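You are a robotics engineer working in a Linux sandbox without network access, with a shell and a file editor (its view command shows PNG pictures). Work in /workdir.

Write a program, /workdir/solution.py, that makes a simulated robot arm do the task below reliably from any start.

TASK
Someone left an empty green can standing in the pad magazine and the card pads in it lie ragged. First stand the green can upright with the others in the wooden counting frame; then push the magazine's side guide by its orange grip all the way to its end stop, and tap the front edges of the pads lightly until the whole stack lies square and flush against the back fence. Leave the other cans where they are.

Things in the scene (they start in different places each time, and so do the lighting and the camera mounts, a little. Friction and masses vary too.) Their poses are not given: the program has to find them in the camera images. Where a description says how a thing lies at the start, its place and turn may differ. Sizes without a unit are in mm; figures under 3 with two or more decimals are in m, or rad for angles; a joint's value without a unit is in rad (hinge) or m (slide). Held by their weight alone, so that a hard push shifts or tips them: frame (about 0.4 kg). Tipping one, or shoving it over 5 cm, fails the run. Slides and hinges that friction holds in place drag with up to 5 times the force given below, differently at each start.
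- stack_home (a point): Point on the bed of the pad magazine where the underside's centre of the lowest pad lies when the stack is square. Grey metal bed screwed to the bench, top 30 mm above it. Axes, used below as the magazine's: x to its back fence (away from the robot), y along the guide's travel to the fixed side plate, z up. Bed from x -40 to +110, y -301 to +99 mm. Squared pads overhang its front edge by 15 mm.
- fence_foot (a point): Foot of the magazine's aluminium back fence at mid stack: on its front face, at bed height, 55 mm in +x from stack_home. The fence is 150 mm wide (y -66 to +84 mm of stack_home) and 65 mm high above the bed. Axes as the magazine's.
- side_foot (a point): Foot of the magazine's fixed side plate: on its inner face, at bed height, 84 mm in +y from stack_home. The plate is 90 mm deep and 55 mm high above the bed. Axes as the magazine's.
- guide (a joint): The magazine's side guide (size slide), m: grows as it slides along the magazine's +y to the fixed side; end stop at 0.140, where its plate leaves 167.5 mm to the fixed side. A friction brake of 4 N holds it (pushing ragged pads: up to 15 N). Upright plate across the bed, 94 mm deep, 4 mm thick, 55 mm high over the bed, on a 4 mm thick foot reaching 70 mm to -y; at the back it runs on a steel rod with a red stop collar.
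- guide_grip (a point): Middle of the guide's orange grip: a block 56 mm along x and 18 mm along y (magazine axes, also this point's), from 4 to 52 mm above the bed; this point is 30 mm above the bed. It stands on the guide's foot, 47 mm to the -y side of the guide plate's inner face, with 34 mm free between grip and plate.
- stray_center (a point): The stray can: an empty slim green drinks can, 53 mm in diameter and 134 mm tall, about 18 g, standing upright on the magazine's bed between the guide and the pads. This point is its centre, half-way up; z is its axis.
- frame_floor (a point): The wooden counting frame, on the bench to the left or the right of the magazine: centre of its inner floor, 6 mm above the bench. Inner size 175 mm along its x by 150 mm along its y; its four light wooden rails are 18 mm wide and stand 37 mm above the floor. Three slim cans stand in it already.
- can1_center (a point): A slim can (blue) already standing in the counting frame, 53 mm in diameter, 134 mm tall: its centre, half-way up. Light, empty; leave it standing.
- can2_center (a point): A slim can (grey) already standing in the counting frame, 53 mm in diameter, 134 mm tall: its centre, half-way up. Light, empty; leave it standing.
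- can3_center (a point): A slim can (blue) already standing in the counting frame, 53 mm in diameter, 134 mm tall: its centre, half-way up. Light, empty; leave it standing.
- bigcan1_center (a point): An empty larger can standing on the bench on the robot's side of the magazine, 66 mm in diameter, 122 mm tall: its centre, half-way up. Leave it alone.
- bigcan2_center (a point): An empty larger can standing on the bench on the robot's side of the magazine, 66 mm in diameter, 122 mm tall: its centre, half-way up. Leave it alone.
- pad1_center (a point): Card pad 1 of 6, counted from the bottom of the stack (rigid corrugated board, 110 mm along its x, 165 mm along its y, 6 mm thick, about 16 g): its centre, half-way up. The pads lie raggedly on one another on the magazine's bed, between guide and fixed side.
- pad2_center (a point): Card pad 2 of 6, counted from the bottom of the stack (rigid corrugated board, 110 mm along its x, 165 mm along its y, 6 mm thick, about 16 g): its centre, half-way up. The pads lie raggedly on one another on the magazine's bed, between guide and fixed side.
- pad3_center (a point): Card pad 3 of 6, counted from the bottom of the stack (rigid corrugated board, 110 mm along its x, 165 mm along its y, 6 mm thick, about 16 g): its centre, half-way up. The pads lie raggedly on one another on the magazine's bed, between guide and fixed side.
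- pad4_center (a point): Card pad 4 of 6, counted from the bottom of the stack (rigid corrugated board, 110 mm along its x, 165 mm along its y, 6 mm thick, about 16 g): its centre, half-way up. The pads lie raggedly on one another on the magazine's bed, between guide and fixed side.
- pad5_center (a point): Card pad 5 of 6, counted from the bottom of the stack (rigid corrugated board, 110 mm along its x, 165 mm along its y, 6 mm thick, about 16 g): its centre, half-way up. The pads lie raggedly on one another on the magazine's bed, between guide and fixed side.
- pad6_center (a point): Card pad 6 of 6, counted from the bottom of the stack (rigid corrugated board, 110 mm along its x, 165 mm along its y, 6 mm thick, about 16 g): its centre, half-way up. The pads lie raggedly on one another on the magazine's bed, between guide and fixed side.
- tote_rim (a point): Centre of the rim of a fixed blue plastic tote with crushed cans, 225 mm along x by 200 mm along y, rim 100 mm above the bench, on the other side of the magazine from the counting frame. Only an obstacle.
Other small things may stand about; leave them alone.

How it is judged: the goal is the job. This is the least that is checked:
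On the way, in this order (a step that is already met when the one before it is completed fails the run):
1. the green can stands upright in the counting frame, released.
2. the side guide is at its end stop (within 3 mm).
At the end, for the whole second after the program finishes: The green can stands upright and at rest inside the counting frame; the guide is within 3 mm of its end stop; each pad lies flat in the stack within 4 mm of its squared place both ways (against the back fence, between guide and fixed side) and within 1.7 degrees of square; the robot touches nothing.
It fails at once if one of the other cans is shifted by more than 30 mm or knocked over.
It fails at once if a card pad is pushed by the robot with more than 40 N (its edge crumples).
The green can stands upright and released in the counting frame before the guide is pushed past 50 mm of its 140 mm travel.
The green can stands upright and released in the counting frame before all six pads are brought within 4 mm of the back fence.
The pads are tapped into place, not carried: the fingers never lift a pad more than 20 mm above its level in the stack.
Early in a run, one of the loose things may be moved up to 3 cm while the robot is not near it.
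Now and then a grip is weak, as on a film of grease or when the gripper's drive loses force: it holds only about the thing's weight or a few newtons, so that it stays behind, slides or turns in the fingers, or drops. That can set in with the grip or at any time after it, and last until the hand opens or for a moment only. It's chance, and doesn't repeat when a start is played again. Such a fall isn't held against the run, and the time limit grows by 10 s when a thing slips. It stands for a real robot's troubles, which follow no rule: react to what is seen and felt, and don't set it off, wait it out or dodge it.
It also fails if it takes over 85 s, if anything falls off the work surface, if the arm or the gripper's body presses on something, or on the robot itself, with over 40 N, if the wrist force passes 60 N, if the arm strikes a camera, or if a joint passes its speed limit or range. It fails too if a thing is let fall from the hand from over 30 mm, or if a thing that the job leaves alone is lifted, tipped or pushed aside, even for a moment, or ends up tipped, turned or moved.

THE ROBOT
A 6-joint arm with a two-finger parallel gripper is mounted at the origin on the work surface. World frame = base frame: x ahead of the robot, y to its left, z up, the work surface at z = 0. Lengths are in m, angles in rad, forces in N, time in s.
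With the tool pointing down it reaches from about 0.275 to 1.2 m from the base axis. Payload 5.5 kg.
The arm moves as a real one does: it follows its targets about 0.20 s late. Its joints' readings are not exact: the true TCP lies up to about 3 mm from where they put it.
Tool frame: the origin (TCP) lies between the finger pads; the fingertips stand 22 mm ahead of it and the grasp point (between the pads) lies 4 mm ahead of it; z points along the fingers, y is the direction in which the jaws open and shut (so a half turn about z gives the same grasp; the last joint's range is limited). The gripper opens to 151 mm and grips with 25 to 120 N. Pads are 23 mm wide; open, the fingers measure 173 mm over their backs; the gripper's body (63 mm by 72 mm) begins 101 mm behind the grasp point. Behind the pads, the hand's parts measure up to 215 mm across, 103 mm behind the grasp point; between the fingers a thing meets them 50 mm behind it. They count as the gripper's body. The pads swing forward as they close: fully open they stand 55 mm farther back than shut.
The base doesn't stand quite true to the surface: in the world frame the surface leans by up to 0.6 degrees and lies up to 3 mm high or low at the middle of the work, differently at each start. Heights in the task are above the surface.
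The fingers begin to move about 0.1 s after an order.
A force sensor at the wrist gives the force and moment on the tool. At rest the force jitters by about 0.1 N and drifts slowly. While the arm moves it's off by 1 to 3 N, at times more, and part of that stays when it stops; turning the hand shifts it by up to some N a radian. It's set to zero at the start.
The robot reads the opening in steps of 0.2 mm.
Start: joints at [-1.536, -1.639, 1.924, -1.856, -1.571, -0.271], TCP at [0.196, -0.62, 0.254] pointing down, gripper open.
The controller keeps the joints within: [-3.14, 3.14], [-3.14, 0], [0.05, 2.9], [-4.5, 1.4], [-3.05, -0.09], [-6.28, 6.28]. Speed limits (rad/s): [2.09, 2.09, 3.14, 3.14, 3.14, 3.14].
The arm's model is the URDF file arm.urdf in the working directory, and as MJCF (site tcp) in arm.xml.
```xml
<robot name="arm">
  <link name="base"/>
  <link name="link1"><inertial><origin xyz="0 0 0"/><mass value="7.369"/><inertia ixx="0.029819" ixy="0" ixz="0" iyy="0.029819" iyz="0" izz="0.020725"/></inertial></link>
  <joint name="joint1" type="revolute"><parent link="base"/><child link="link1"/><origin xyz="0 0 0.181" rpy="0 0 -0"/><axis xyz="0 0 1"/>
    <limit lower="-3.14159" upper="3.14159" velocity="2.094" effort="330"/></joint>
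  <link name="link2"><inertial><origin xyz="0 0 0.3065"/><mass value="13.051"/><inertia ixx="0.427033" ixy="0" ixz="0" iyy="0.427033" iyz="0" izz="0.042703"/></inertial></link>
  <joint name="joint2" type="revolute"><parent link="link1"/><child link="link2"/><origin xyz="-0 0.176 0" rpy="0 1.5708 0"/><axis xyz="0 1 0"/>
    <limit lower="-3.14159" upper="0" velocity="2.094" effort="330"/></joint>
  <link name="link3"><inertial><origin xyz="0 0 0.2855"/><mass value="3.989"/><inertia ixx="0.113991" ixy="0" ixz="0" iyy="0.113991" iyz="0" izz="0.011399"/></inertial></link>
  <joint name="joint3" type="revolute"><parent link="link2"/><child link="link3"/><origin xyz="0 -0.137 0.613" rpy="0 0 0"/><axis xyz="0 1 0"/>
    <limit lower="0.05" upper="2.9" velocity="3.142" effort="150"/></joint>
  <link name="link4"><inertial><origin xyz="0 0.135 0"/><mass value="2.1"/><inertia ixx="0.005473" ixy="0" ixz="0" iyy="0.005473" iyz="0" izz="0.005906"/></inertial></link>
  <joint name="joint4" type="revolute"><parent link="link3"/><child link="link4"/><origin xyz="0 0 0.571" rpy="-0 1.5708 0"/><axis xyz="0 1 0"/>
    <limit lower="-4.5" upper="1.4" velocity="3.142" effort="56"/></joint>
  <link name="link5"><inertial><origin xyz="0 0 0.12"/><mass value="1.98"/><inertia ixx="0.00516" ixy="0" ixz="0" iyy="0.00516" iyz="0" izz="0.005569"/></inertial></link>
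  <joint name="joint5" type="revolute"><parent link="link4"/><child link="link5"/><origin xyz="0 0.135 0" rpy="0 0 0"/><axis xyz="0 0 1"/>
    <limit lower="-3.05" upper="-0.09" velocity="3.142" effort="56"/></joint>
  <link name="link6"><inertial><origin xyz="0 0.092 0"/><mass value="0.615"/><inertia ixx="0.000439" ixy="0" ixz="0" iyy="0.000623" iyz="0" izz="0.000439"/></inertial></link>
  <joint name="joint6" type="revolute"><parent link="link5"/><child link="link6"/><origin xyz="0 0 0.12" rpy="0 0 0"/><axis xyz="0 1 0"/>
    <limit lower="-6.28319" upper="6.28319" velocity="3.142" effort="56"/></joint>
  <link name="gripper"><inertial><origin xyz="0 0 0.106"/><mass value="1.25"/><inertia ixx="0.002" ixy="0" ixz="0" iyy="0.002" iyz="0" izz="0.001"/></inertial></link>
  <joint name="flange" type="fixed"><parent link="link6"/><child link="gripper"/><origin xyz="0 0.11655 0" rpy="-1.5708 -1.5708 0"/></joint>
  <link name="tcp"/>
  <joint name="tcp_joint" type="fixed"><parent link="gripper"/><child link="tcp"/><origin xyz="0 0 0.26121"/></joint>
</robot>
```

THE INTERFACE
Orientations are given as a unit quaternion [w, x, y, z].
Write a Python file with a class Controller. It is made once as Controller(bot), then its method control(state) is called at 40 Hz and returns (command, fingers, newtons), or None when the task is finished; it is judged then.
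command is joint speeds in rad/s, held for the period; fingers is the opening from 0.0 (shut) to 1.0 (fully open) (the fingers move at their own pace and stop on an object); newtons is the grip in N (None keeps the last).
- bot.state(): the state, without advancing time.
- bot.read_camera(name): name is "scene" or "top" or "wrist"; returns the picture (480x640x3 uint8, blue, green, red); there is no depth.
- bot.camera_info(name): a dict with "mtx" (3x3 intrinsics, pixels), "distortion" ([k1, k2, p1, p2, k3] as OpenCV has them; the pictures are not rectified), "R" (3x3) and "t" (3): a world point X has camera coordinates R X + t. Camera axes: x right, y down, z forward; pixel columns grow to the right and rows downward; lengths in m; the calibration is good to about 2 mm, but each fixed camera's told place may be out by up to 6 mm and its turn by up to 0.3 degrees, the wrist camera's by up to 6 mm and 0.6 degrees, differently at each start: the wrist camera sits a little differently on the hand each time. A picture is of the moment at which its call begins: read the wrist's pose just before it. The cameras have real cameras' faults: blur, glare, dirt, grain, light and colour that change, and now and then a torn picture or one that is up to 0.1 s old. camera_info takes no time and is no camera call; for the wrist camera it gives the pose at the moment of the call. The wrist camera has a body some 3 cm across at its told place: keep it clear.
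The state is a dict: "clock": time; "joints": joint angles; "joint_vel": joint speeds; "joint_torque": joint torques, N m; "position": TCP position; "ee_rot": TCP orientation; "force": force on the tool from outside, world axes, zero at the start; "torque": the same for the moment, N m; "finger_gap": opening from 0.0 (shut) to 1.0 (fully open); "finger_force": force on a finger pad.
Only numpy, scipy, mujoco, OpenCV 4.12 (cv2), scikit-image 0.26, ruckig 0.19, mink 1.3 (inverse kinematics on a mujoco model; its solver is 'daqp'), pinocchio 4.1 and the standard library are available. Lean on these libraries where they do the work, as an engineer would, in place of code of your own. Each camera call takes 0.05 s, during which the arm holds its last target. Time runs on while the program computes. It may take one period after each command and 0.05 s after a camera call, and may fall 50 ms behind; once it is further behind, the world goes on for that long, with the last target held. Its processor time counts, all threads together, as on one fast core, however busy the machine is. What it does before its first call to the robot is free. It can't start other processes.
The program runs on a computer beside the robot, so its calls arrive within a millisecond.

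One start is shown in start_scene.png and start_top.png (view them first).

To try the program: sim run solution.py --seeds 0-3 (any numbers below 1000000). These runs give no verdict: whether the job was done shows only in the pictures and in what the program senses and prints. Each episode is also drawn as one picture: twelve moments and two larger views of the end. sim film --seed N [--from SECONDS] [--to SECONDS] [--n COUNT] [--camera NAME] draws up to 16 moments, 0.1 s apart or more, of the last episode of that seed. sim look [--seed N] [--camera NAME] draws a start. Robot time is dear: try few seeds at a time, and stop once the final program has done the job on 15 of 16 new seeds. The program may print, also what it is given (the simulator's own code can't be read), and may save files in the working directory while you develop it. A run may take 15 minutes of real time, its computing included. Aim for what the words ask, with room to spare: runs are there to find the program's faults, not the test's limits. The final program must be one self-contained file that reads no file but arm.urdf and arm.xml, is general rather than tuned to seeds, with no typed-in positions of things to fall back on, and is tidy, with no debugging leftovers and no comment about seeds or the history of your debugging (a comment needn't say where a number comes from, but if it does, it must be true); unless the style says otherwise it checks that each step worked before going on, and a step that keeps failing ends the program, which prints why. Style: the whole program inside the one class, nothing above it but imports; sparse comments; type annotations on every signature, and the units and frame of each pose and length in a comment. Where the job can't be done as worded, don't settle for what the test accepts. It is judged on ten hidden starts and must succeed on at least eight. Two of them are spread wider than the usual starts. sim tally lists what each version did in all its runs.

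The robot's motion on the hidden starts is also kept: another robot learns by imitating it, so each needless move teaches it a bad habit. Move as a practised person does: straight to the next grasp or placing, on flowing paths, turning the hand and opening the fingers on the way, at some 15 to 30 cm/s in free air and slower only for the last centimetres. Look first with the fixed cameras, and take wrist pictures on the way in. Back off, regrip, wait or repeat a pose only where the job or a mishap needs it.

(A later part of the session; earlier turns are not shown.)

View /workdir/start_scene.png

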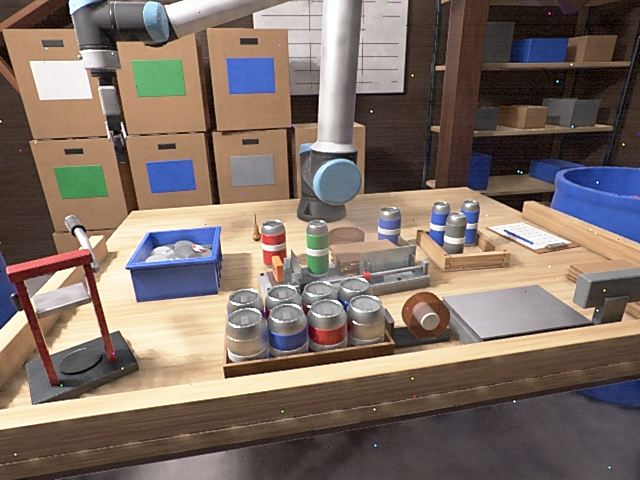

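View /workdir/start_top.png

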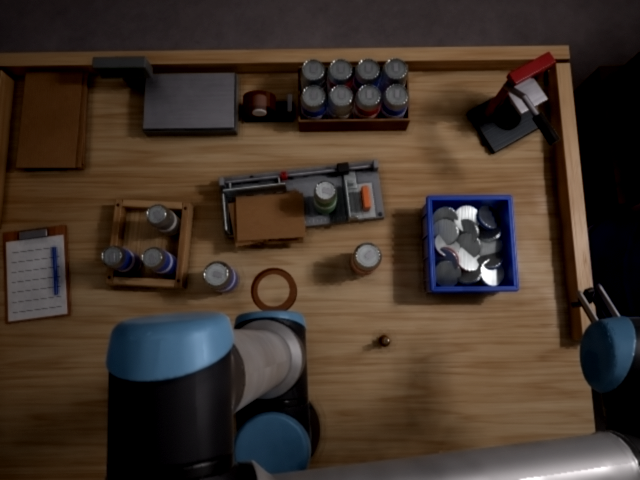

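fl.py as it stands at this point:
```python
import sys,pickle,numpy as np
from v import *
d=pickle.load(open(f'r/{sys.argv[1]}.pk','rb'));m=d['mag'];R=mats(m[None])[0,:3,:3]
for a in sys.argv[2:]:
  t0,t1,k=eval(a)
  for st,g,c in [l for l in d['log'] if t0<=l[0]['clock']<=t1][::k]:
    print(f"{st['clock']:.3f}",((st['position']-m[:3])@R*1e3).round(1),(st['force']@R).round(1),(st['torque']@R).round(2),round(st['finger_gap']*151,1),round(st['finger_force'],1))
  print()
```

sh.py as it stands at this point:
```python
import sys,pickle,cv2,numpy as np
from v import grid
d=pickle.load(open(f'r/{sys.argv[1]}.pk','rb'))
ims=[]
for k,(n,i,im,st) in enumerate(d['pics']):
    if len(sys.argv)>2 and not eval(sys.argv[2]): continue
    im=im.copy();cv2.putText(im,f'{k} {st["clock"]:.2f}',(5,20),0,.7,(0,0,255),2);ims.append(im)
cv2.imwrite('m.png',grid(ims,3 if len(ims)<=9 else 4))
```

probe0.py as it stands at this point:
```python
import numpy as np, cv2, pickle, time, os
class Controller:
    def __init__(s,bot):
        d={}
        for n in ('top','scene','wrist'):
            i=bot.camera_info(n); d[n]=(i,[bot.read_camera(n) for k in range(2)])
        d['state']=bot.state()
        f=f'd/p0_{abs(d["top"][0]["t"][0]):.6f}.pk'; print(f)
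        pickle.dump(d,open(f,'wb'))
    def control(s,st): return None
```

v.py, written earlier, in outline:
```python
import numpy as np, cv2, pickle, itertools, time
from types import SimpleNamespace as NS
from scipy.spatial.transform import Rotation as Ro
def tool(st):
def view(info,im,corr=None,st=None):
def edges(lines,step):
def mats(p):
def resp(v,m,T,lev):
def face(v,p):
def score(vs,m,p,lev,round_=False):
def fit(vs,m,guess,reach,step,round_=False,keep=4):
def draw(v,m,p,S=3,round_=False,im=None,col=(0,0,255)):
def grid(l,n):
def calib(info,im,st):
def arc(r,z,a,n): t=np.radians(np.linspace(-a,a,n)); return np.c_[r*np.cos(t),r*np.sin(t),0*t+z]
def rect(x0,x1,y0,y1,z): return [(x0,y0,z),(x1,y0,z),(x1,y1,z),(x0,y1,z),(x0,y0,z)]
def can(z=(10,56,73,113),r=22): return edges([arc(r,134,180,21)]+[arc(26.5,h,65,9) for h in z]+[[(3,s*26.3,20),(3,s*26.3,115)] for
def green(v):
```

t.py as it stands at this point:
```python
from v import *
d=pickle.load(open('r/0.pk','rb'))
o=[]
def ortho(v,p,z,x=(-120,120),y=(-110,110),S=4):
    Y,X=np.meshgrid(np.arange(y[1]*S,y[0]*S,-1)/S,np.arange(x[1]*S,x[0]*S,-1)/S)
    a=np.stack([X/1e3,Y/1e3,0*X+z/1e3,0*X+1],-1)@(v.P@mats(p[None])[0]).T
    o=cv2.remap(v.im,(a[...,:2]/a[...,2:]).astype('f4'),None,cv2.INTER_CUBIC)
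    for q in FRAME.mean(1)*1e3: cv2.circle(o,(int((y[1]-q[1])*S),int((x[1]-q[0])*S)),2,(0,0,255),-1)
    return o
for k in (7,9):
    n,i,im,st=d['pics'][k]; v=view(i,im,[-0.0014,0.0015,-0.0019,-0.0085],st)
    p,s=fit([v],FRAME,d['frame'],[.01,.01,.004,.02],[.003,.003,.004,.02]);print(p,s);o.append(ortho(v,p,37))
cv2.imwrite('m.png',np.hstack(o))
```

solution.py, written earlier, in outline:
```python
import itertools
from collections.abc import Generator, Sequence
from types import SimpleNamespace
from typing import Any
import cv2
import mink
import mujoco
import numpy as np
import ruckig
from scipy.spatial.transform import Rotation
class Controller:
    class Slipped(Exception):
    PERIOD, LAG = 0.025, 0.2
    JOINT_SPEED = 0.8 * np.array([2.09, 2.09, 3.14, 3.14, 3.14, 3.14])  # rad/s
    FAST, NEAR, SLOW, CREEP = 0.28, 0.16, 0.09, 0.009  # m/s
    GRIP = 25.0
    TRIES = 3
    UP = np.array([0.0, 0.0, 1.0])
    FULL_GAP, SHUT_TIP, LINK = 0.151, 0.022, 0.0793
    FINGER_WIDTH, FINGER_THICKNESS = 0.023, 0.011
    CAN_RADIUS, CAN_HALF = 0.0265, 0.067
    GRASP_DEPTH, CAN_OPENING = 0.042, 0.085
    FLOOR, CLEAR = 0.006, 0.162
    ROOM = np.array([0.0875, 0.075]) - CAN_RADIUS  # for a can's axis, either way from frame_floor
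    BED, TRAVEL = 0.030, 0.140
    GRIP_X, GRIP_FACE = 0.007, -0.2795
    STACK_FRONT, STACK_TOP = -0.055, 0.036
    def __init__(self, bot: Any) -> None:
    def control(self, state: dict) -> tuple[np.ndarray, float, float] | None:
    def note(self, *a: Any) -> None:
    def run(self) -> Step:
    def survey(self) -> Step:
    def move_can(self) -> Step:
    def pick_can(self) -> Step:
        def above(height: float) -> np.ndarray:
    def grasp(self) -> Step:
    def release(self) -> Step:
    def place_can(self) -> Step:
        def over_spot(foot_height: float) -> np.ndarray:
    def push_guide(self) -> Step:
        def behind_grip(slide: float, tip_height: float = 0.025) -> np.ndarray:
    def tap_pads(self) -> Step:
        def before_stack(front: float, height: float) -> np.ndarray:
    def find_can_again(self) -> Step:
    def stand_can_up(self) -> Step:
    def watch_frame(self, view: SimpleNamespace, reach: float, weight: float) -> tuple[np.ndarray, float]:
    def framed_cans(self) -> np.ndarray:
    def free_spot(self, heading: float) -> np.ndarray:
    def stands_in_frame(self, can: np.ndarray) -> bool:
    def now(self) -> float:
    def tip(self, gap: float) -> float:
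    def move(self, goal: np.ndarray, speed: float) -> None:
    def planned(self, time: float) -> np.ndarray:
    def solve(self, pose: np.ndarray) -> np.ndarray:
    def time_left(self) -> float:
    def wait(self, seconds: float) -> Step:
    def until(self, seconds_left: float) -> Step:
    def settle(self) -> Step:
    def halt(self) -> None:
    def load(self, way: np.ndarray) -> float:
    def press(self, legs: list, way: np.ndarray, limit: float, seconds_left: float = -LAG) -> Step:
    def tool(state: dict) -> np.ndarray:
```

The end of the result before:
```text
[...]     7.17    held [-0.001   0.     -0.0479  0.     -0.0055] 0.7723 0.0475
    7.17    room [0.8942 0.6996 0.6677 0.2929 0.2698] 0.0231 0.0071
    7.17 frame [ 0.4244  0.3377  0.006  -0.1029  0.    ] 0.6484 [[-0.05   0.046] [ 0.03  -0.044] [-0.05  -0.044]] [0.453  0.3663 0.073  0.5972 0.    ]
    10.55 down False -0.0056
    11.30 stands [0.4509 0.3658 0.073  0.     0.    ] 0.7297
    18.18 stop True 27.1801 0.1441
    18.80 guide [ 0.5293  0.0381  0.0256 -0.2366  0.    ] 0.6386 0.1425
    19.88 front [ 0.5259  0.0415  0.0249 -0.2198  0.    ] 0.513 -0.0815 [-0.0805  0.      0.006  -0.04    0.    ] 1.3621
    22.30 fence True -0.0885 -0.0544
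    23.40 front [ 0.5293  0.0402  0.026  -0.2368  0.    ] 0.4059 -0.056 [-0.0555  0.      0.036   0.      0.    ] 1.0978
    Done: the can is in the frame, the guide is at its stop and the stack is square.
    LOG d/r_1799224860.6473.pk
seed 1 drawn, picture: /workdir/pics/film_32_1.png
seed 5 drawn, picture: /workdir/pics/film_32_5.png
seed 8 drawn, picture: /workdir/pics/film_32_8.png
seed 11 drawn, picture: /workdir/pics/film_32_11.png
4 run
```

```bash
cd /workdir; python fl.py 11 8,11.2,4 ; python sh.py 11 'k>2'
```

View /workdir/m.png

```text
8.000 [-149.7  302.   225.1] [-0.   0.4  0.9] [-0.    0.01 -0.  ] 52.3 20.0
8.100 [-149.8  302.   210.1] [-0.   0.1  0.1] [-0.    0.01 -0.  ] 52.3 20.0
8.200 [-149.8  302.   194.4] [ 0.3  0.1 -0.1] [-0.01  0.    0.01] 52.3 20.0
8.300 [-149.8  301.9  178.5] [ 0.4 -0.1 -0. ] [-0.   -0.01 -0.  ] 52.3 20.0
8.400 [-149.8  302.   162.6] [ 0.1 -0.   0. ] [-0.01  0.01  0.01] 52.3 20.0
8.500 [-149.8  302.   146.6] [ 0.5 -0.1 -0.8] [-0.01 -0.   -0.  ] 52.3 20.0
8.600 [-149.8  301.9  130.9] [ 0.1 -0.6 -0.6] [-0.01  0.01  0.  ] 52.3 20.0
8.700 [-150.   301.8  117.6] [ 0.2  0.1 -0.8] [-0.    0.01  0.  ] 52.3 20.0
8.800 [-150.2  301.7  109.2] [ 0.2 -0.2 -0.4] [-0.01  0.02 -0.01] 52.3 20.0
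8.900 [-150.2  301.7  104.9] [ 0.2 -0.1 -0.3] [-0.01  0.02  0.  ] 52.3 20.0
9.000 [-150.1  301.7  102.7] [ 0.3 -0.1 -0. ] [-0.  0.  0.] 52.3 20.0
9.100 [-150.1  301.8  101.1] [ 0.2 -0.4 -0.1] [-0.01  0.01 -0.  ] 52.3 20.0
9.200 [-150.1  301.8   99.7] [ 0.3 -0.3  0.3] [-0.01  0.   -0.  ] 52.3 20.0
9.300 [-150.   301.8   98.4] [0.1 0.1 0.1] [-0.    0.01  0.01] 52.3 20.0
9.400 [-150.   301.8   97.1] [0.1 0.3 0. ] [-0.01  0.01  0.  ] 52.3 20.0
9.500 [-150.   301.8   95.8] [ 0.3  0.1 -0.2] [-0.    0.    0.01] 52.3 20.0
9.600 [-150.   301.8   94.6] [0.  0.2 0.1] [-0.01  0.01 -0.  ] 52.3 20.0
9.700 [-150.   301.8   93.3] [0.2 0.  0. ] [-0.01  0.01  0.  ] 52.3 20.0
9.800 [-150.   301.8   92.1] [-0.   0.1  0.3] [ 0.01 -0.   -0.  ] 52.3 20.0
9.900 [-150.   301.8   90.8] [-0.2 -0.   0.3] [ 0. -0. -0.] 52.3 20.0
10.000 [-150.   301.8   89.5] [-0.2  0.3  0.1] [-0.01  0.01 -0.  ] 52.3 20.0
10.100 [-150.   301.9   88.4] [-0.2  0.8  2.1] [ 0.11  0.11 -0.  ] 52.3 19.6
10.200 [-149.9  301.9   87.2] [-0.1  0.2  2. ] [ 0.1   0.12 -0.  ] 52.3 19.6
10.300 [-149.9  301.9   85.9] [0.  0.3 2.1] [0.1  0.11 0.01] 52.3 19.6
10.400 [-150.   301.9   84.7] [-0.   0.5  1.8] [0.09 0.1  0.  ] 52.3 19.6
10.500 [-150.   301.9   84.1] [0.  0.6 1.7] [0.09 0.11 0.01] 52.3 19.6
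10.600 [-149.9  301.9   83.8] [-0.1  0.4  1.8] [ 0.09  0.11 -0.01] 52.3 19.6
10.700 [-150.   301.8   83.6] [0.2 0.1 0.3] [-0.02  0.01 -0.01] 58.8 0.0
10.800 [-150.   301.8   83.5] [0.2 0.2 0.1] [-0.01  0.01  0.01] 66.0 0.0
10.900 [-150.   301.8   83.7] [ 0.2  0.3 -0.3] [-0.01  0.01 -0.01] 66.0 0.0
11.000 [-150.1  301.7   85.5] [ 0.3  0.3 -0.8] [-0.01  0.01 -0.01] 66.0 0.0
11.100 [-150.3  301.6   91.9] [-0.2 -0.  -1.6] [-0.02  0.01  0.  ] 66.0 0.0
11.200 [-150.2  301.7  104.7] [ 0.1 -0.1 -1. ] [-0.01  0.02  0.  ] 66.0 0.0
```

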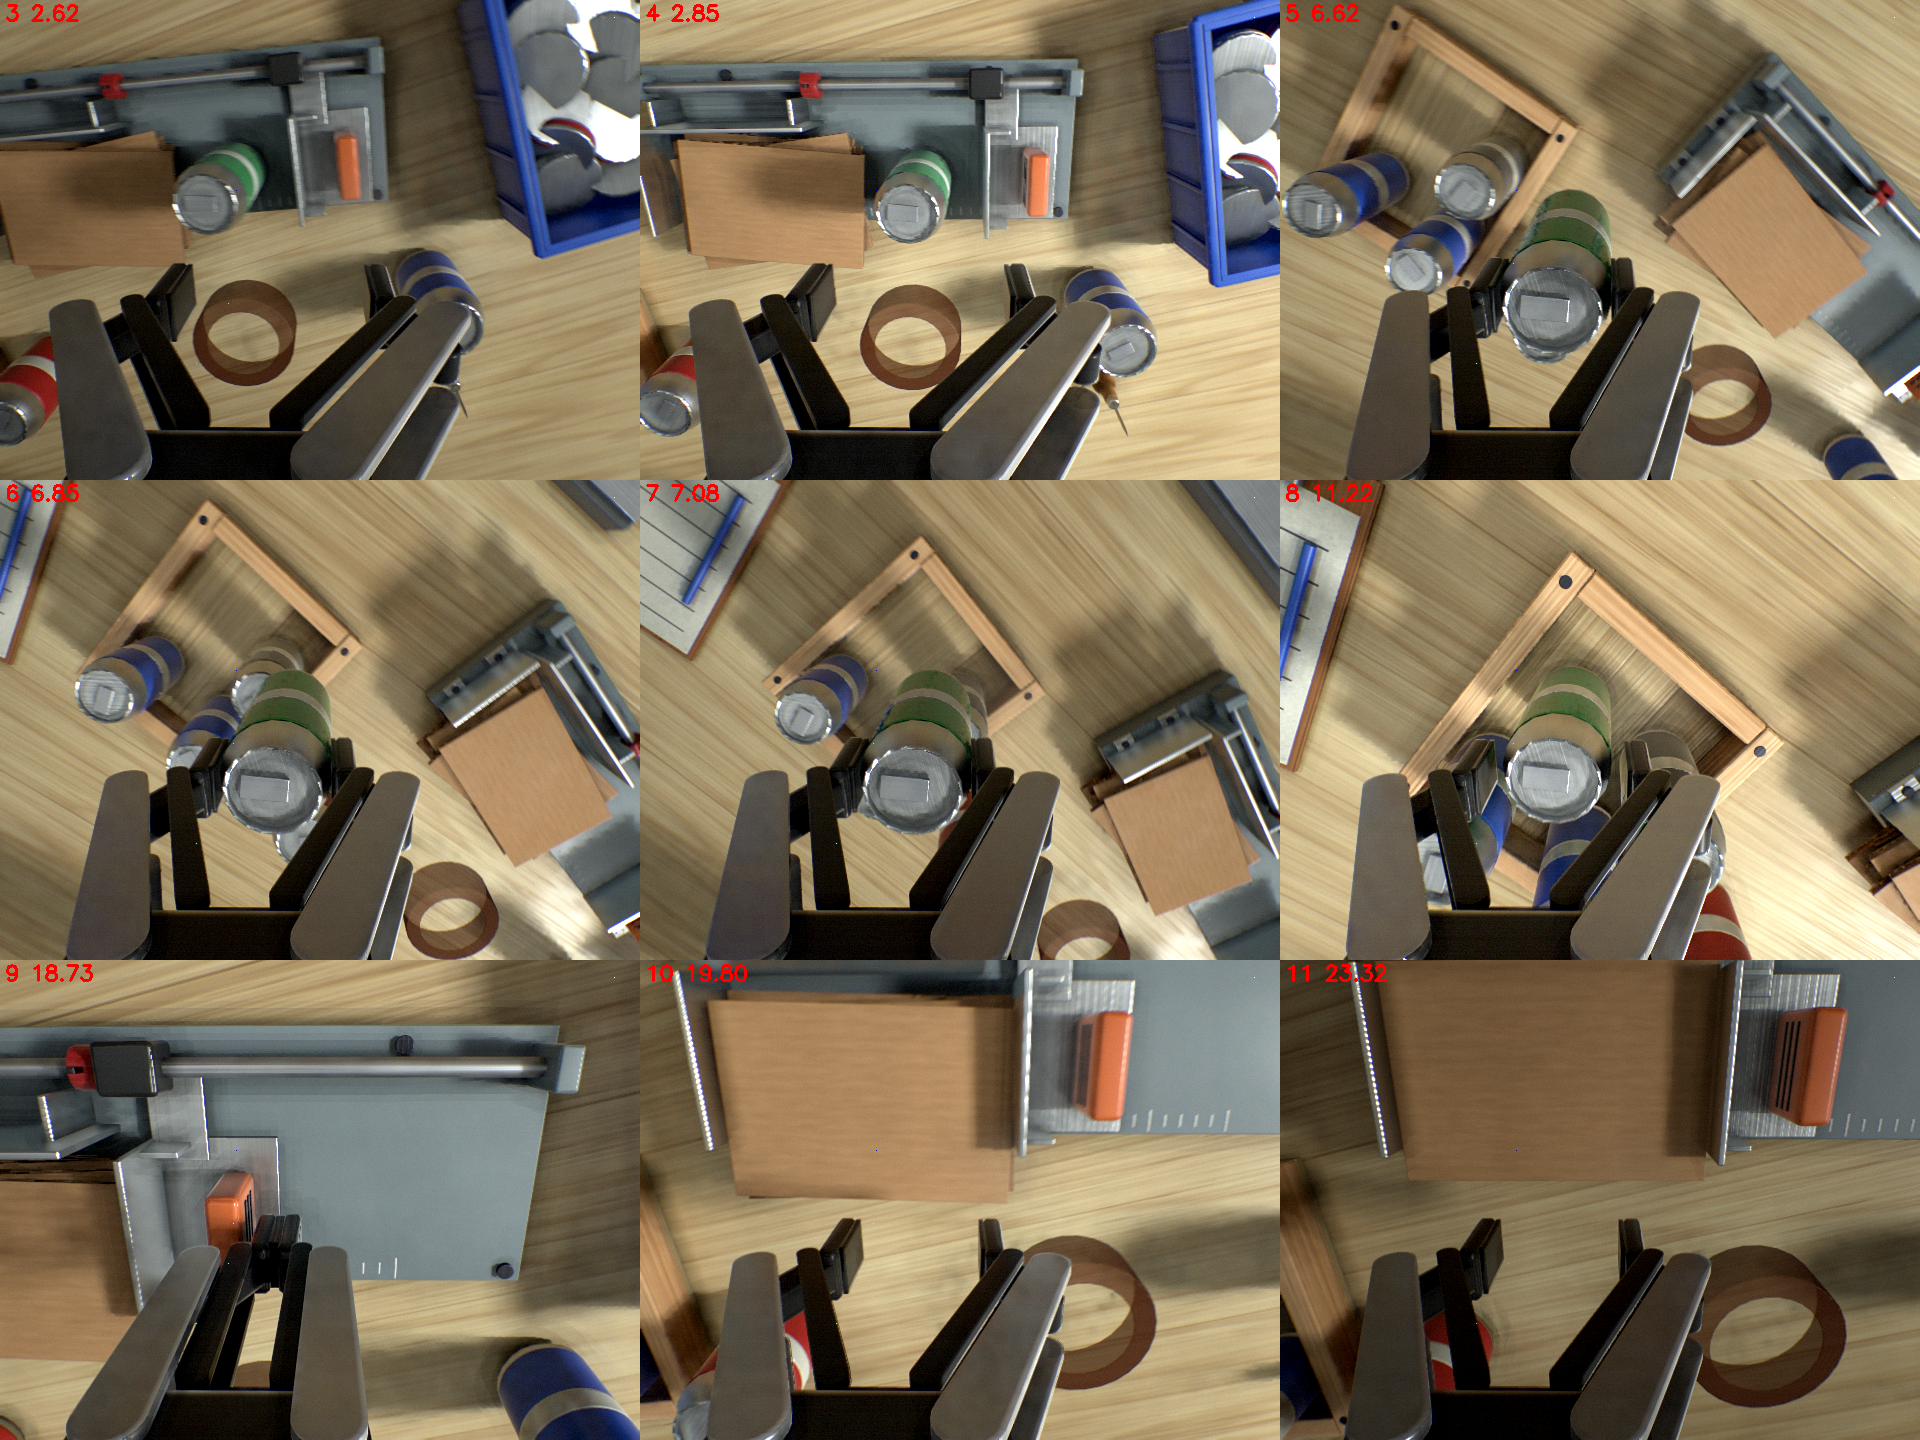

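```bash
cd /workdir; sim run probe0.py --seeds 24-63 > o.txt; python - <<'E'
import re,shutil
t=open('o.txt').read()
for s,f in re.findall(r'seed (\d+): ran.*?(d/p0_\S+)',t,re.S): shutil.move(f,f'st/{s}.pk')
E
cat > off.py <<'E'
import pickle,numpy as np,cv2,sys
import solution
np.set_printoptions(precision=3,suppress=True,linewidth=200)
class FB:
    def __init__(s,d): s.d=d
    def state(s): return s.d['state']
    def camera_info(s,n): return s.d[n][0]
    def read_camera(s,n): return s.d[n][1][0]
def load(i):
    d=pickle.load(open(f'st/{i}.pk','rb')); c=solution.Controller(FB(d)); c.N=[]; c.note=lambda *a:c.N.append(a)
    for _ in c.survey(): pass
    return c
E
cat > t.py <<'E'
from off import *
import v
RING=v.edges([v.arc(50,45,180,40),v.arc(38,45,180,40)],20)
BIG=v.edges([v.arc(27,122,180,21)]+[v.arc(33,z,65,9) for z in (8,51,67,102)]+[[(3,s*33,20),(3,s*33,100)] for s in(1,-1)],9)
for i in range(64):
    try: c=load(i)
    except Exception as e: print(i,e); continue
    vs=[c.picture('top'),c.picture('scene')]
    r,s=c.fit(vs,RING,np.array([.3,0,0,0,0]),(.12,.25),(.004,.004))
    c.can_outline=BIG; b=[]
    for sg in (1,-1):
        g=c.offset(c.magazine,(-.15,-.09+sg*.17,-.03));g[3]=0
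        p,sb=c.fit(vs,BIG,g,(.13,.13),(.004,.004)); b+=[(c.to_local(c.magazine,p[:3])[:2]*1e3).round(),round(sb,2)]
    n=c.N[0]
    print(i,np.array([n[2],n[4],n[6],n[8]]),c.magazine[[0,1,3]],'ring',r[:2],(c.to_local(c.magazine,r[:3])[:2]*1e3).round(),round(s,2),*b,(c.framed_cans()[:,:2]*1e3).ravel(),c.dbg[2:4])
E
python t.py
```

```text
0 [1.329  0.6925 0.8266 0.7004] [ 0.5981  0.0099 -0.2428] ring [0.2328 0.0584] [-366.  -41.] 0.44 [-251.   81.] 0.58 [-139. -319.] 0.59 [-48.  38.  26. -44. -48. -46.] [0.409  0.3198]
1 [1.2949 0.4452 0.8267 0.5411] [0.5166 0.1052 0.2172] ring [0.3088 0.0182] [-222.  -40.] 0.53 [-152.   93.] 0.62 [-198. -294.] 0.78 [ 36. -42. -50.  46. -46. -46.] [0.5251 0.3527]
2 [1.4421 0.8235 0.8221 0.6395] [ 0.5951 -0.0297 -0.2048] ring [ 0.3002 -0.0363] [-287.  -66.] 0.59 [-59. 236.] 0.35 [-201. -291.] 0.71 [-48.  40.  36. -46. -44. -46.] [0.5223 0.3043]
3 [1.3402 0.7424 0.9186 0.4886] [0.5704 0.0843 0.0468] ring [0.3388 0.0042] [-235.  -69.] 0.58 [-192.  155.] 0.77 [-223. -286.] 0.75 [-54.  38.  48. -46. -48. -42.] [0.4867 0.3005]
4 [1.2907 0.5304 0.8522 0.5388] [ 0.6067  0.1005 -0.1972] ring [ 0.3074 -0.0076] [-272. -165.] 0.5 [-253.   48.] 0.59 [-169. -360.] 0.59 [-48.  38.  24. -44. -54. -46.] [0.4059 0.3164]
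5 [1.2743 0.7571 0.8562 0.5642] [ 0.4788  0.1104 -0.1224] ring [0.2923 0.0456] [-177.  -87.] 0.43 [-193.   71.] 0.42 [-118. -378.] 0.74 [ 24. -44. -64.  50. -64. -42.] [0.254  0.2375]
6 [1.36   0.7197 0.8364 0.6375] [ 0.5838  0.0013 -0.0508] ring [ 0.3299 -0.0091] [-253.  -23.] 0.6 [-265.  145.] 0.6 [-177. -252.] 0.54 [-58. -42.  20. -48. -60.  44.] [0.425  0.3073]
7 [1.2703 0.5035 0.8959 0.6552] [ 0.501   0.0647 -0.122 ] ring [ 0.3024 -0.0636] [-182. -151.] 0.39 [-166.   88.] 0.46 [-115. -268.] 0.65 [-54.  42.  20. -44. -50. -44.] [0.4333 0.3437]
8 [1.1484 0.5844 0.9631 0.6143] [0.5089 0.0648 0.146 ] ring [ 0.2967 -0.0307] [-224.  -64.] 0.5 [-172.  126.] 0.63 [-151. -269.] 0.63 [ 46. -44. -40. -44. -50.  42.] [0.313  0.1814]
9 [1.3948 0.7125 0.7447 0.6074] [ 0.5805 -0.0071  0.1328] ring [ 0.3293 -0.0025] [-248.   38.] 0.63 [-208.  208.] 0.64 [-236. -198.] 0.63 [ 32. -46. -42. -46. -54.  40.] [0.4727 0.2559]
10 [1.271  0.8434 0.8501 0.6004] [ 0.6046  0.0733 -0.1672] ring [0.2308 0.1656] [-384.   29.] 0.29 [-261.  126.] 0.69 [-198. -324.] 0.82 [-60.  48.  36. -44. -54. -46.] [0.4364 0.3605]
11 [1.3764 0.7143 1.0085 0.5675] [ 0.5191  0.042  -0.2224] ring [ 0.3187 -0.0501] [-175. -134.] 0.75 [-201.   92.] 0.69 [-134. -344.] 0.62 [-52.  44. -52. -44.  30. -48.] [0.4632 0.2526]
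12 [1.3202 0.7843 0.7676 0.5799] [ 0.4725  0.0803 -0.1644] ring [0.3042 0.0316] [-158.  -76.] 0.57 [-171.   44.] 0.53 [ -82. -378.] 0.73 [-46.  38.  38. -44. -56. -44.] [0.4807 0.3858]
13 [1.3395 0.8088 0.8018 0.6223] [ 0.6097  0.143  -0.1232] ring [ 0.332  -0.0431] [-253. -219.] 0.69 [-225.   39.] 0.64 [-208. -398.] 0.66 [-44.  46.  44. -42. -46. -46.] [0.4821 0.3099]
14 [1.3575 0.6786 0.7251 0.6793] [ 0.5624 -0.0131  0.1728] ring [0.3114 0.0446] [-237.  100.] 0.66 [-244.   75.] 0.38 [-236. -174.] 0.72 [-56. -44.  42. -44. -44.  42.] [0.4326 0.2881]
15 [1.2735 0.9778 0.7696 0.7722] [ 0.6049  0.1292 -0.24  ] ring [ 0.2922 -0.0297] [-266. -229.] 0.79 [-248.   24.] 0.82 [-166. -377.] 0.75 [ 18. -44. -42. -46. -48.  46.] [0.4769 0.3192]
16 [1.4082 0.6131 0.6738 0.4868] [ 0.5733 -0.0282 -0.0208] ring [ 0.3072 -0.0261] [-266.   -3.] 0.76 [-269.  -11.] 0.34 [-198. -208.] 0.61 [-64.  38.  26. -52. -64. -50.] [0.2607 0.2492]
17 [1.3004 0.8559 0.8349 0.7247] [ 0.522   0.0563 -0.0596] ring [0.2816 0.0188] [-238.  -52.] 0.64 [-214.  132.] 0.77 [-128. -303.] 0.87 [ 24. -48. -56. -44. -48.  42.] [0.4086 0.2563]
18 [1.3773 0.8433 0.881  0.6808] [ 0.4868  0.124  -0.2304] ring [0.3049 0.0518] [-161. -112.] 0.63 [-165.   78.] 0.87 [ -68. -366.] 0.77 [ 24. -46. -58.  46. -56. -44.] [0.4166 0.293 ]
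19 [1.3276 0.7168 0.9579 0.6436] [ 0.5751  0.1023 -0.202 ] ring [0.3163 0.0074] [-234. -145.] 0.54 [-258.   13.] 0.56 [-123. -342.] 0.66 [ 36. -48. -58.  44. -50. -46.] [0.4401 0.3412]
20 [1.3158 0.6615 0.9323 0.4867] [0.5657 0.0675 0.0208] ring [0.3176 0.0175] [-249.  -45.] 0.67 [-217.  139.] 0.84 [-201. -273.] 0.78 [-50. -52.  36. -52. -58.  32.] [0.3849 0.2938]
21 [1.3667 0.5727 0.8589 0.5346] [ 0.6109  0.1155 -0.1884] ring [0.3048 0.0222] [-283. -149.] 0.48 [-261.   37.] 0.59 [-187. -401.] 0.67 [-42. -44.  48. -48. -50.  42.] [0.3837 0.2639]
22 [1.3299 0.7266 0.8604 0.6057] [ 0.5011 -0.0175  0.0884] ring [ 0.2878 -0.0456] [-215.   -9.] 0.53 [-35. -57.] 0.27 [-128. -206.] 0.83 [-40. -42.  40. -44. -48.  46.] [0.4499 0.3163]
23 [1.3614 0.6574 0.9619 0.5609] [ 0.5022  0.0582 -0.1872] ring [0.3273 0.0586] [-172.  -32.] 0.78 [-128.  105.] 0.6 [-130. -325.] 0.78 [-38.  44. -24. -42.  62. -42.] [0.3965 0.316 ]
24 [1.2749 0.7933 0.9339 0.5628] [0.5453 0.0327 0.0016] ring [0.2959 0.0294] [-249.   -3.] 0.74 [-206.  116.] 0.78 [-172. -251.] 0.76 [-58.  38.  50. -42. -56. -44.] [0.5489 0.3577]
25 [1.3477 0.8333 0.7996 0.5848] [ 0.5446 -0.0665 -0.0704] ring [0.2897 0.011 ] [-260.   59.] 0.74 [-206.  179.] 0.77 [-134. -253.] 0.71 [-60.  46.  30. -46. -44. -46.] [0.414  0.2453]
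26 [1.405  0.804  0.89   0.5257] [0.4501 0.0649 0.0984] ring [0.2902 0.0342] [-162.  -15.] 0.64 [-42. 167.] 0.64 [-139. -245.] 0.67 [-58. -52.  44. -52. -46.  44.] [0.3896 0.3467]
27 [1.4558 0.5986 0.7946 0.4674] [ 0.5853  0.0159 -0.0888] ring [0.3218 0.0106] [-262.  -29.] 0.81 [-248.  158.] 0.77 [-239. -241.] 0.72 [-58.  38.  48. -42. -52. -44.] [0.479  0.3659]
28 [1.2792 0.4755 0.8879 0.6595] [ 0.6048  0.145  -0.2076] ring [0.2984 0.0372] [-278. -169.] 0.43 [-254.   52.] 0.58 [-272. -190.] 0.41 [-46.  44.  46. -44. -48. -46.] [0.4888 0.3474]
29 [1.324  0.9644 0.9415 0.6425] [ 0.5818  0.1194 -0.1004] ring [0.3151 0.0074] [-254. -138.] 0.65 [-198.  127.] 0.75 [-188. -371.] 0.8 [-60.  42.  40. -42. -54. -42.] [0.4577 0.3122]
30 [1.3089 0.7403 0.7344 0.5349] [0.4802 0.0607 0.0476] ring [0.3043 0.0379] [-177.  -14.] 0.76 [-114.  161.] 0.53 [-154. -291.] 0.69 [-64. -44.  38. -40. -60.  50.] [0.3684 0.2916]
31 [1.2981 0.5669 0.8486 0.5144] [ 0.5531  0.0144 -0.006 ] ring [0.3398 0.0149] [-213.   -1.] 0.62 [-182.  137.] 0.44 [-212. -248.] 0.57 [-40.  28. -54. -46.  52. -44.] [0.3656 0.3257]
32 [1.2647 0.5061 0.8916 0.6747] [ 0.4728  0.0026 -0.076 ] ring [ 0.3061 -0.0204] [-164.  -36.] 0.58 [-135.   96.] 0.53 [-109. -216.] 0.52 [ 40. -46. -44. -48. -54.  48.] [0.4223 0.2858]
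33 [1.238  0.7854 0.861  0.7571] [ 0.5565  0.1048 -0.11  ] ring [0.3174 0.069 ] [-234.  -62.] 0.71 [-208.   91.] 0.75 [-183. -280.] 0.74 [-56.  40.  42. -44. -54. -42.] [0.5056 0.3358]
34 [1.3973 0.7411 0.9103 0.6861] [0.449  0.1188 0.086 ] ring [ 0.2942 -0.0408] [-168. -146.] 0.43 [-127.   68.] 0.51 [-139. -288.] 0.8 [ 24. -48. -40. -44. -44.  42.] [0.4133 0.2666]
35 [1.3211 0.7742 0.7911 0.6543] [0.4938 0.0694 0.21  ] ring [0.2928 0.0305] [-205.    4.] 0.51 [-105.  146.] 0.67 [-219. -209.] 0.74 [-58. -50.  36. -52. -56.  32.] [0.3878 0.2877]
36 [1.3585 0.7231 0.8753 0.5997] [ 0.5546  0.0471 -0.0384] ring [0.3115 0.0406] [-243.  -16.] 0.67 [-213.  143.] 0.67 [-184. -298.] 0.63 [-52.  42.  24. -44. -54. -44.] [0.4507 0.2567]
37 [1.316  0.6166 0.76   0.5877] [0.4394 0.0842 0.1   ] ring [0.303  0.0018] [-144.  -68.] 0.68 [-101.  115.] 0.61 [ -90. -296.] 0.8 [-46.  38.  46. -40. -46. -46.] [0.4092 0.2943]
38 [1.3002 0.6996 0.8457 0.726 ] [0.5629 0.0465 0.0652] ring [ 0.3221 -0.0294] [-245.  -60.] 0.62 [-214.  149.] 0.73 [-193. -282.] 0.54 [ 18. -52. -56. -52. -64.  28.] [0.3964 0.3789]
39 [1.3608 0.5402 0.8305 0.527 ] [ 0.5301  0.0906 -0.0816] ring [0.3864 0.2045] [-153.  102.] 0.38 [-145.  101.] 0.64 [-120. -337.] 0.64 [ 20. -48. -50. -46. -58.  46.] [0.4555 0.2793]
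40 [1.2306 0.5429 0.8591 0.5603] [ 0.5907  0.1121 -0.2064] ring [ 0.3404 -0.1972] [-182. -354.] 0.34 [-269.   91.] 0.55 [-180. -340.] 0.62 [ 22. -46. -54. -44. -58.  42.] [0.3698 0.2499]
41 [1.3141 0.5877 0.8972 0.5788] [0.4864 0.0694 0.164 ] ring [ 0.3307 -0.1386] [-188. -180.] 0.31 [-165.  118.] 0.48 [-189. -265.] 0.62 [ 50. -46. -44. -46. -54.  42.] [0.4854 0.3703]
42 [1.2759 0.5233 0.867  0.6086] [0.4974 0.0894 0.0916] ring [0.3176 0.0216] [-185.  -51.] 0.55 [-149.  128.] 0.51 [-153. -303.] 0.63 [-60.  38.  32. -46. -44. -48.] [0.4575 0.2843]
43 [1.3074 0.7834 0.8416 0.5882] [0.5355 0.0335 0.1704] ring [ 0.2877 -0.0098] [-252.   -1.] 0.37 [-250.   -4.] 0.35 [-248. -221.] 0.64 [-56.  42.  36. -42. -48. -48.] [0.4392 0.3017]
44 [1.2111 0.7002 0.8772 0.6173] [ 0.4686 -0.0269  0.2316] ring [ 0.2812 -0.0914] [-197.  -20.] 0.74 [-88. 158.] 0.67 [-165. -200.] 0.74 [-46.  40.  50. -44. -44. -44.] [0.4287 0.3202]
45 [1.3528 0.5391 0.8818 0.4393] [0.4789 0.0498 0.17  ] ring [0.2992 0.0294] [-181.   10.] 0.44 [-121.  146.] 0.55 [-204. -269.] 0.6 [-56. -52. -54.  38.  48. -52.] [0.3485 0.2689]
46 [1.2457 0.6103 0.8541 0.7091] [ 0.5464 -0.0616  0.0604] ring [ 0.3314 -0.0424] [-213.   32.] 0.7 [-185.  166.] 0.74 [-233. -182.] 0.55 [-50.  40.  36. -44. -50. -48.] [0.2662 0.2368]
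47 [1.2087 0.4964 0.9746 0.4928] [ 0.5868  0.0306 -0.1924] ring [0.3257 0.0509] [-260.  -30.] 0.82 [-290.   99.] 0.56 [-151. -292.] 0.69 [-44.  42.  18. -42. -60. -44.] [0.3529 0.3371]
48 [1.2736 0.7875 1.0156 0.5176] [0.4683 0.1035 0.106 ] ring [ 0.3338 -0.055 ] [-151. -143.] 0.65 [-116.  145.] 0.62 [-117. -282.] 0.79 [-52.  48. -56. -46.  14. -52.] [0.3956 0.3502]
49 [1.2808 0.6295 0.8905 0.6503] [0.5662 0.0523 0.052 ] ring [0.2914 0.0381] [-275.    0.] 0.41 [-258.  -15.] 0.36 [-197. -280.] 0.79 [ 36. -42. -44.  40. -52. -44.] [0.4725 0.3032]
50 [1.2003 0.5616 0.8601 0.4004] [0.4878 0.104  0.2316] ring [ 0.2894 -0.0714] [-233. -125.] 0.64 [-107.  144.] 0.44 [-179. -331.] 0.57 [-62.  36.  62.  16. -64. -40.] [0.2104 0.2071]
51 [1.278  0.652  0.9527 0.6266] [ 0.5407  0.0955 -0.1308] ring [ 0.3274 -0.0196] [-196. -142.] 0.52 [-216.   82.] 0.66 [-144. -344.] 0.71 [-60.  40. -40. -48.  50. -48.] [0.3932 0.2684]
52 [1.3193 0.5669 0.7292 0.6028] [ 0.5734 -0.0013 -0.2284] ring [0.3256 0.0301] [-248.  -26.] 0.78 [-125.   58.] 0.57 [-133. -224.] 0.53 [-50.  42.  40. -42. -50. -44.] [0.542  0.3708]
53 [1.2678 0.5125 0.8705 0.5821] [0.4848 0.1171 0.208 ] ring [0.3162 0.0655] [-176.  -16.] 0.48 [-126.  130.] 0.52 [-208. -262.] 0.7 [-54. -52.  32. -52. -50.  44.] [0.4186 0.3493]
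54 [1.3517 0.5729 0.836  0.6006] [0.5587 0.0783 0.0488] ring [0.3061 0.0128] [-255.  -53.] 0.43 [-197.  119.] 0.48 [-179. -260.] 0.55 [-56.  46.  24. -48. -46. -44.] [0.4357 0.2904]
55 [1.2504 0.9809 0.8603 0.6309] [ 0.5223  0.0847 -0.1468] ring [0.2806 0.013 ] [-229. -106.] 0.48 [-186.   51.] 0.76 [-104. -337.] 0.79 [-46. -44. -48.  40.  48. -44.] [0.4828 0.2447]
56 [1.2902 0.5302 0.7567 0.4063] [ 0.5655 -0.0182  0.124 ] ring [0.3243 0.0296] [-233.   77.] 0.59 [-167.  189.] 0.57 [-192. -149.] 0.41 [-60.  42.  32. -48. -64. -48.] [0.38   0.2846]
57 [1.3055 0.7122 1.0495 0.5937] [ 0.5054  0.0323 -0.0816] ring [0.3233 0.0094] [-180.  -38.] 0.79 [-169.  102.] 0.68 [-118. -227.] 0.63 [ 40. -48. -46. -48. -48.  44.] [0.4161 0.2544]
58 [1.3198 0.9463 0.8092 0.7443] [ 0.5438  0.0336 -0.1508] ring [0.303  0.0054] [-234.  -64.] 0.6 [-220.   53.] 0.73 [-124. -222.] 0.74 [ 46. -44. -48. -42. -44.  46.] [0.4928 0.2311]
59 [1.2922 0.655  0.9667 0.6526] [ 0.588   0.1211 -0.05  ] ring [0.3284 0.0413] [-255.  -93.] 0.51 [-263.   88.] 0.59 [-238. -377.] 0.62 [ 36. -52. -58. -52. -60.  30.] [0.3944 0.2997]
60 [1.279  0.7    0.9964 0.6264] [0.48   0.0155 0.2456] ring [0.306  0.0228] [-167.   49.] 0.69 [-266.   64.] 0.52 [-190. -204.] 0.77 [-48.  40.  40. -42. -40. -44.] [0.3414 0.2685]
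61 [1.2914 0.5104 0.8307 0.3971] [0.5746 0.0674 0.1072] ring [0.3264 0.0264] [-251.  -14.] 0.67 [-217.  160.] 0.73 [-248. -246.] 0.71 [-56. -42.  50. -42. -56.  46.] [0.3291 0.2294]
62 [1.3464 0.769  0.8305 0.5869] [ 0.5447  0.0156 -0.0988] ring [ 0.3073 -0.0374] [-231.  -76.] 0.74 [-228.   71.] 0.77 [-150. -241.] 0.74 [-46. -46.  34. -46. -46.  42.] [0.4902 0.2848]
63 [1.3728 0.4819 0.7734 0.4558] [0.5714 0.0703 0.0212] ring [0.3177 0.0144] [-255.  -50.] 0.57 [-248.   89.] 0.55 [-226. -275.] 0.58 [-58.  42.  18. -46. -52. -42.] [0.4967 0.3217]
```

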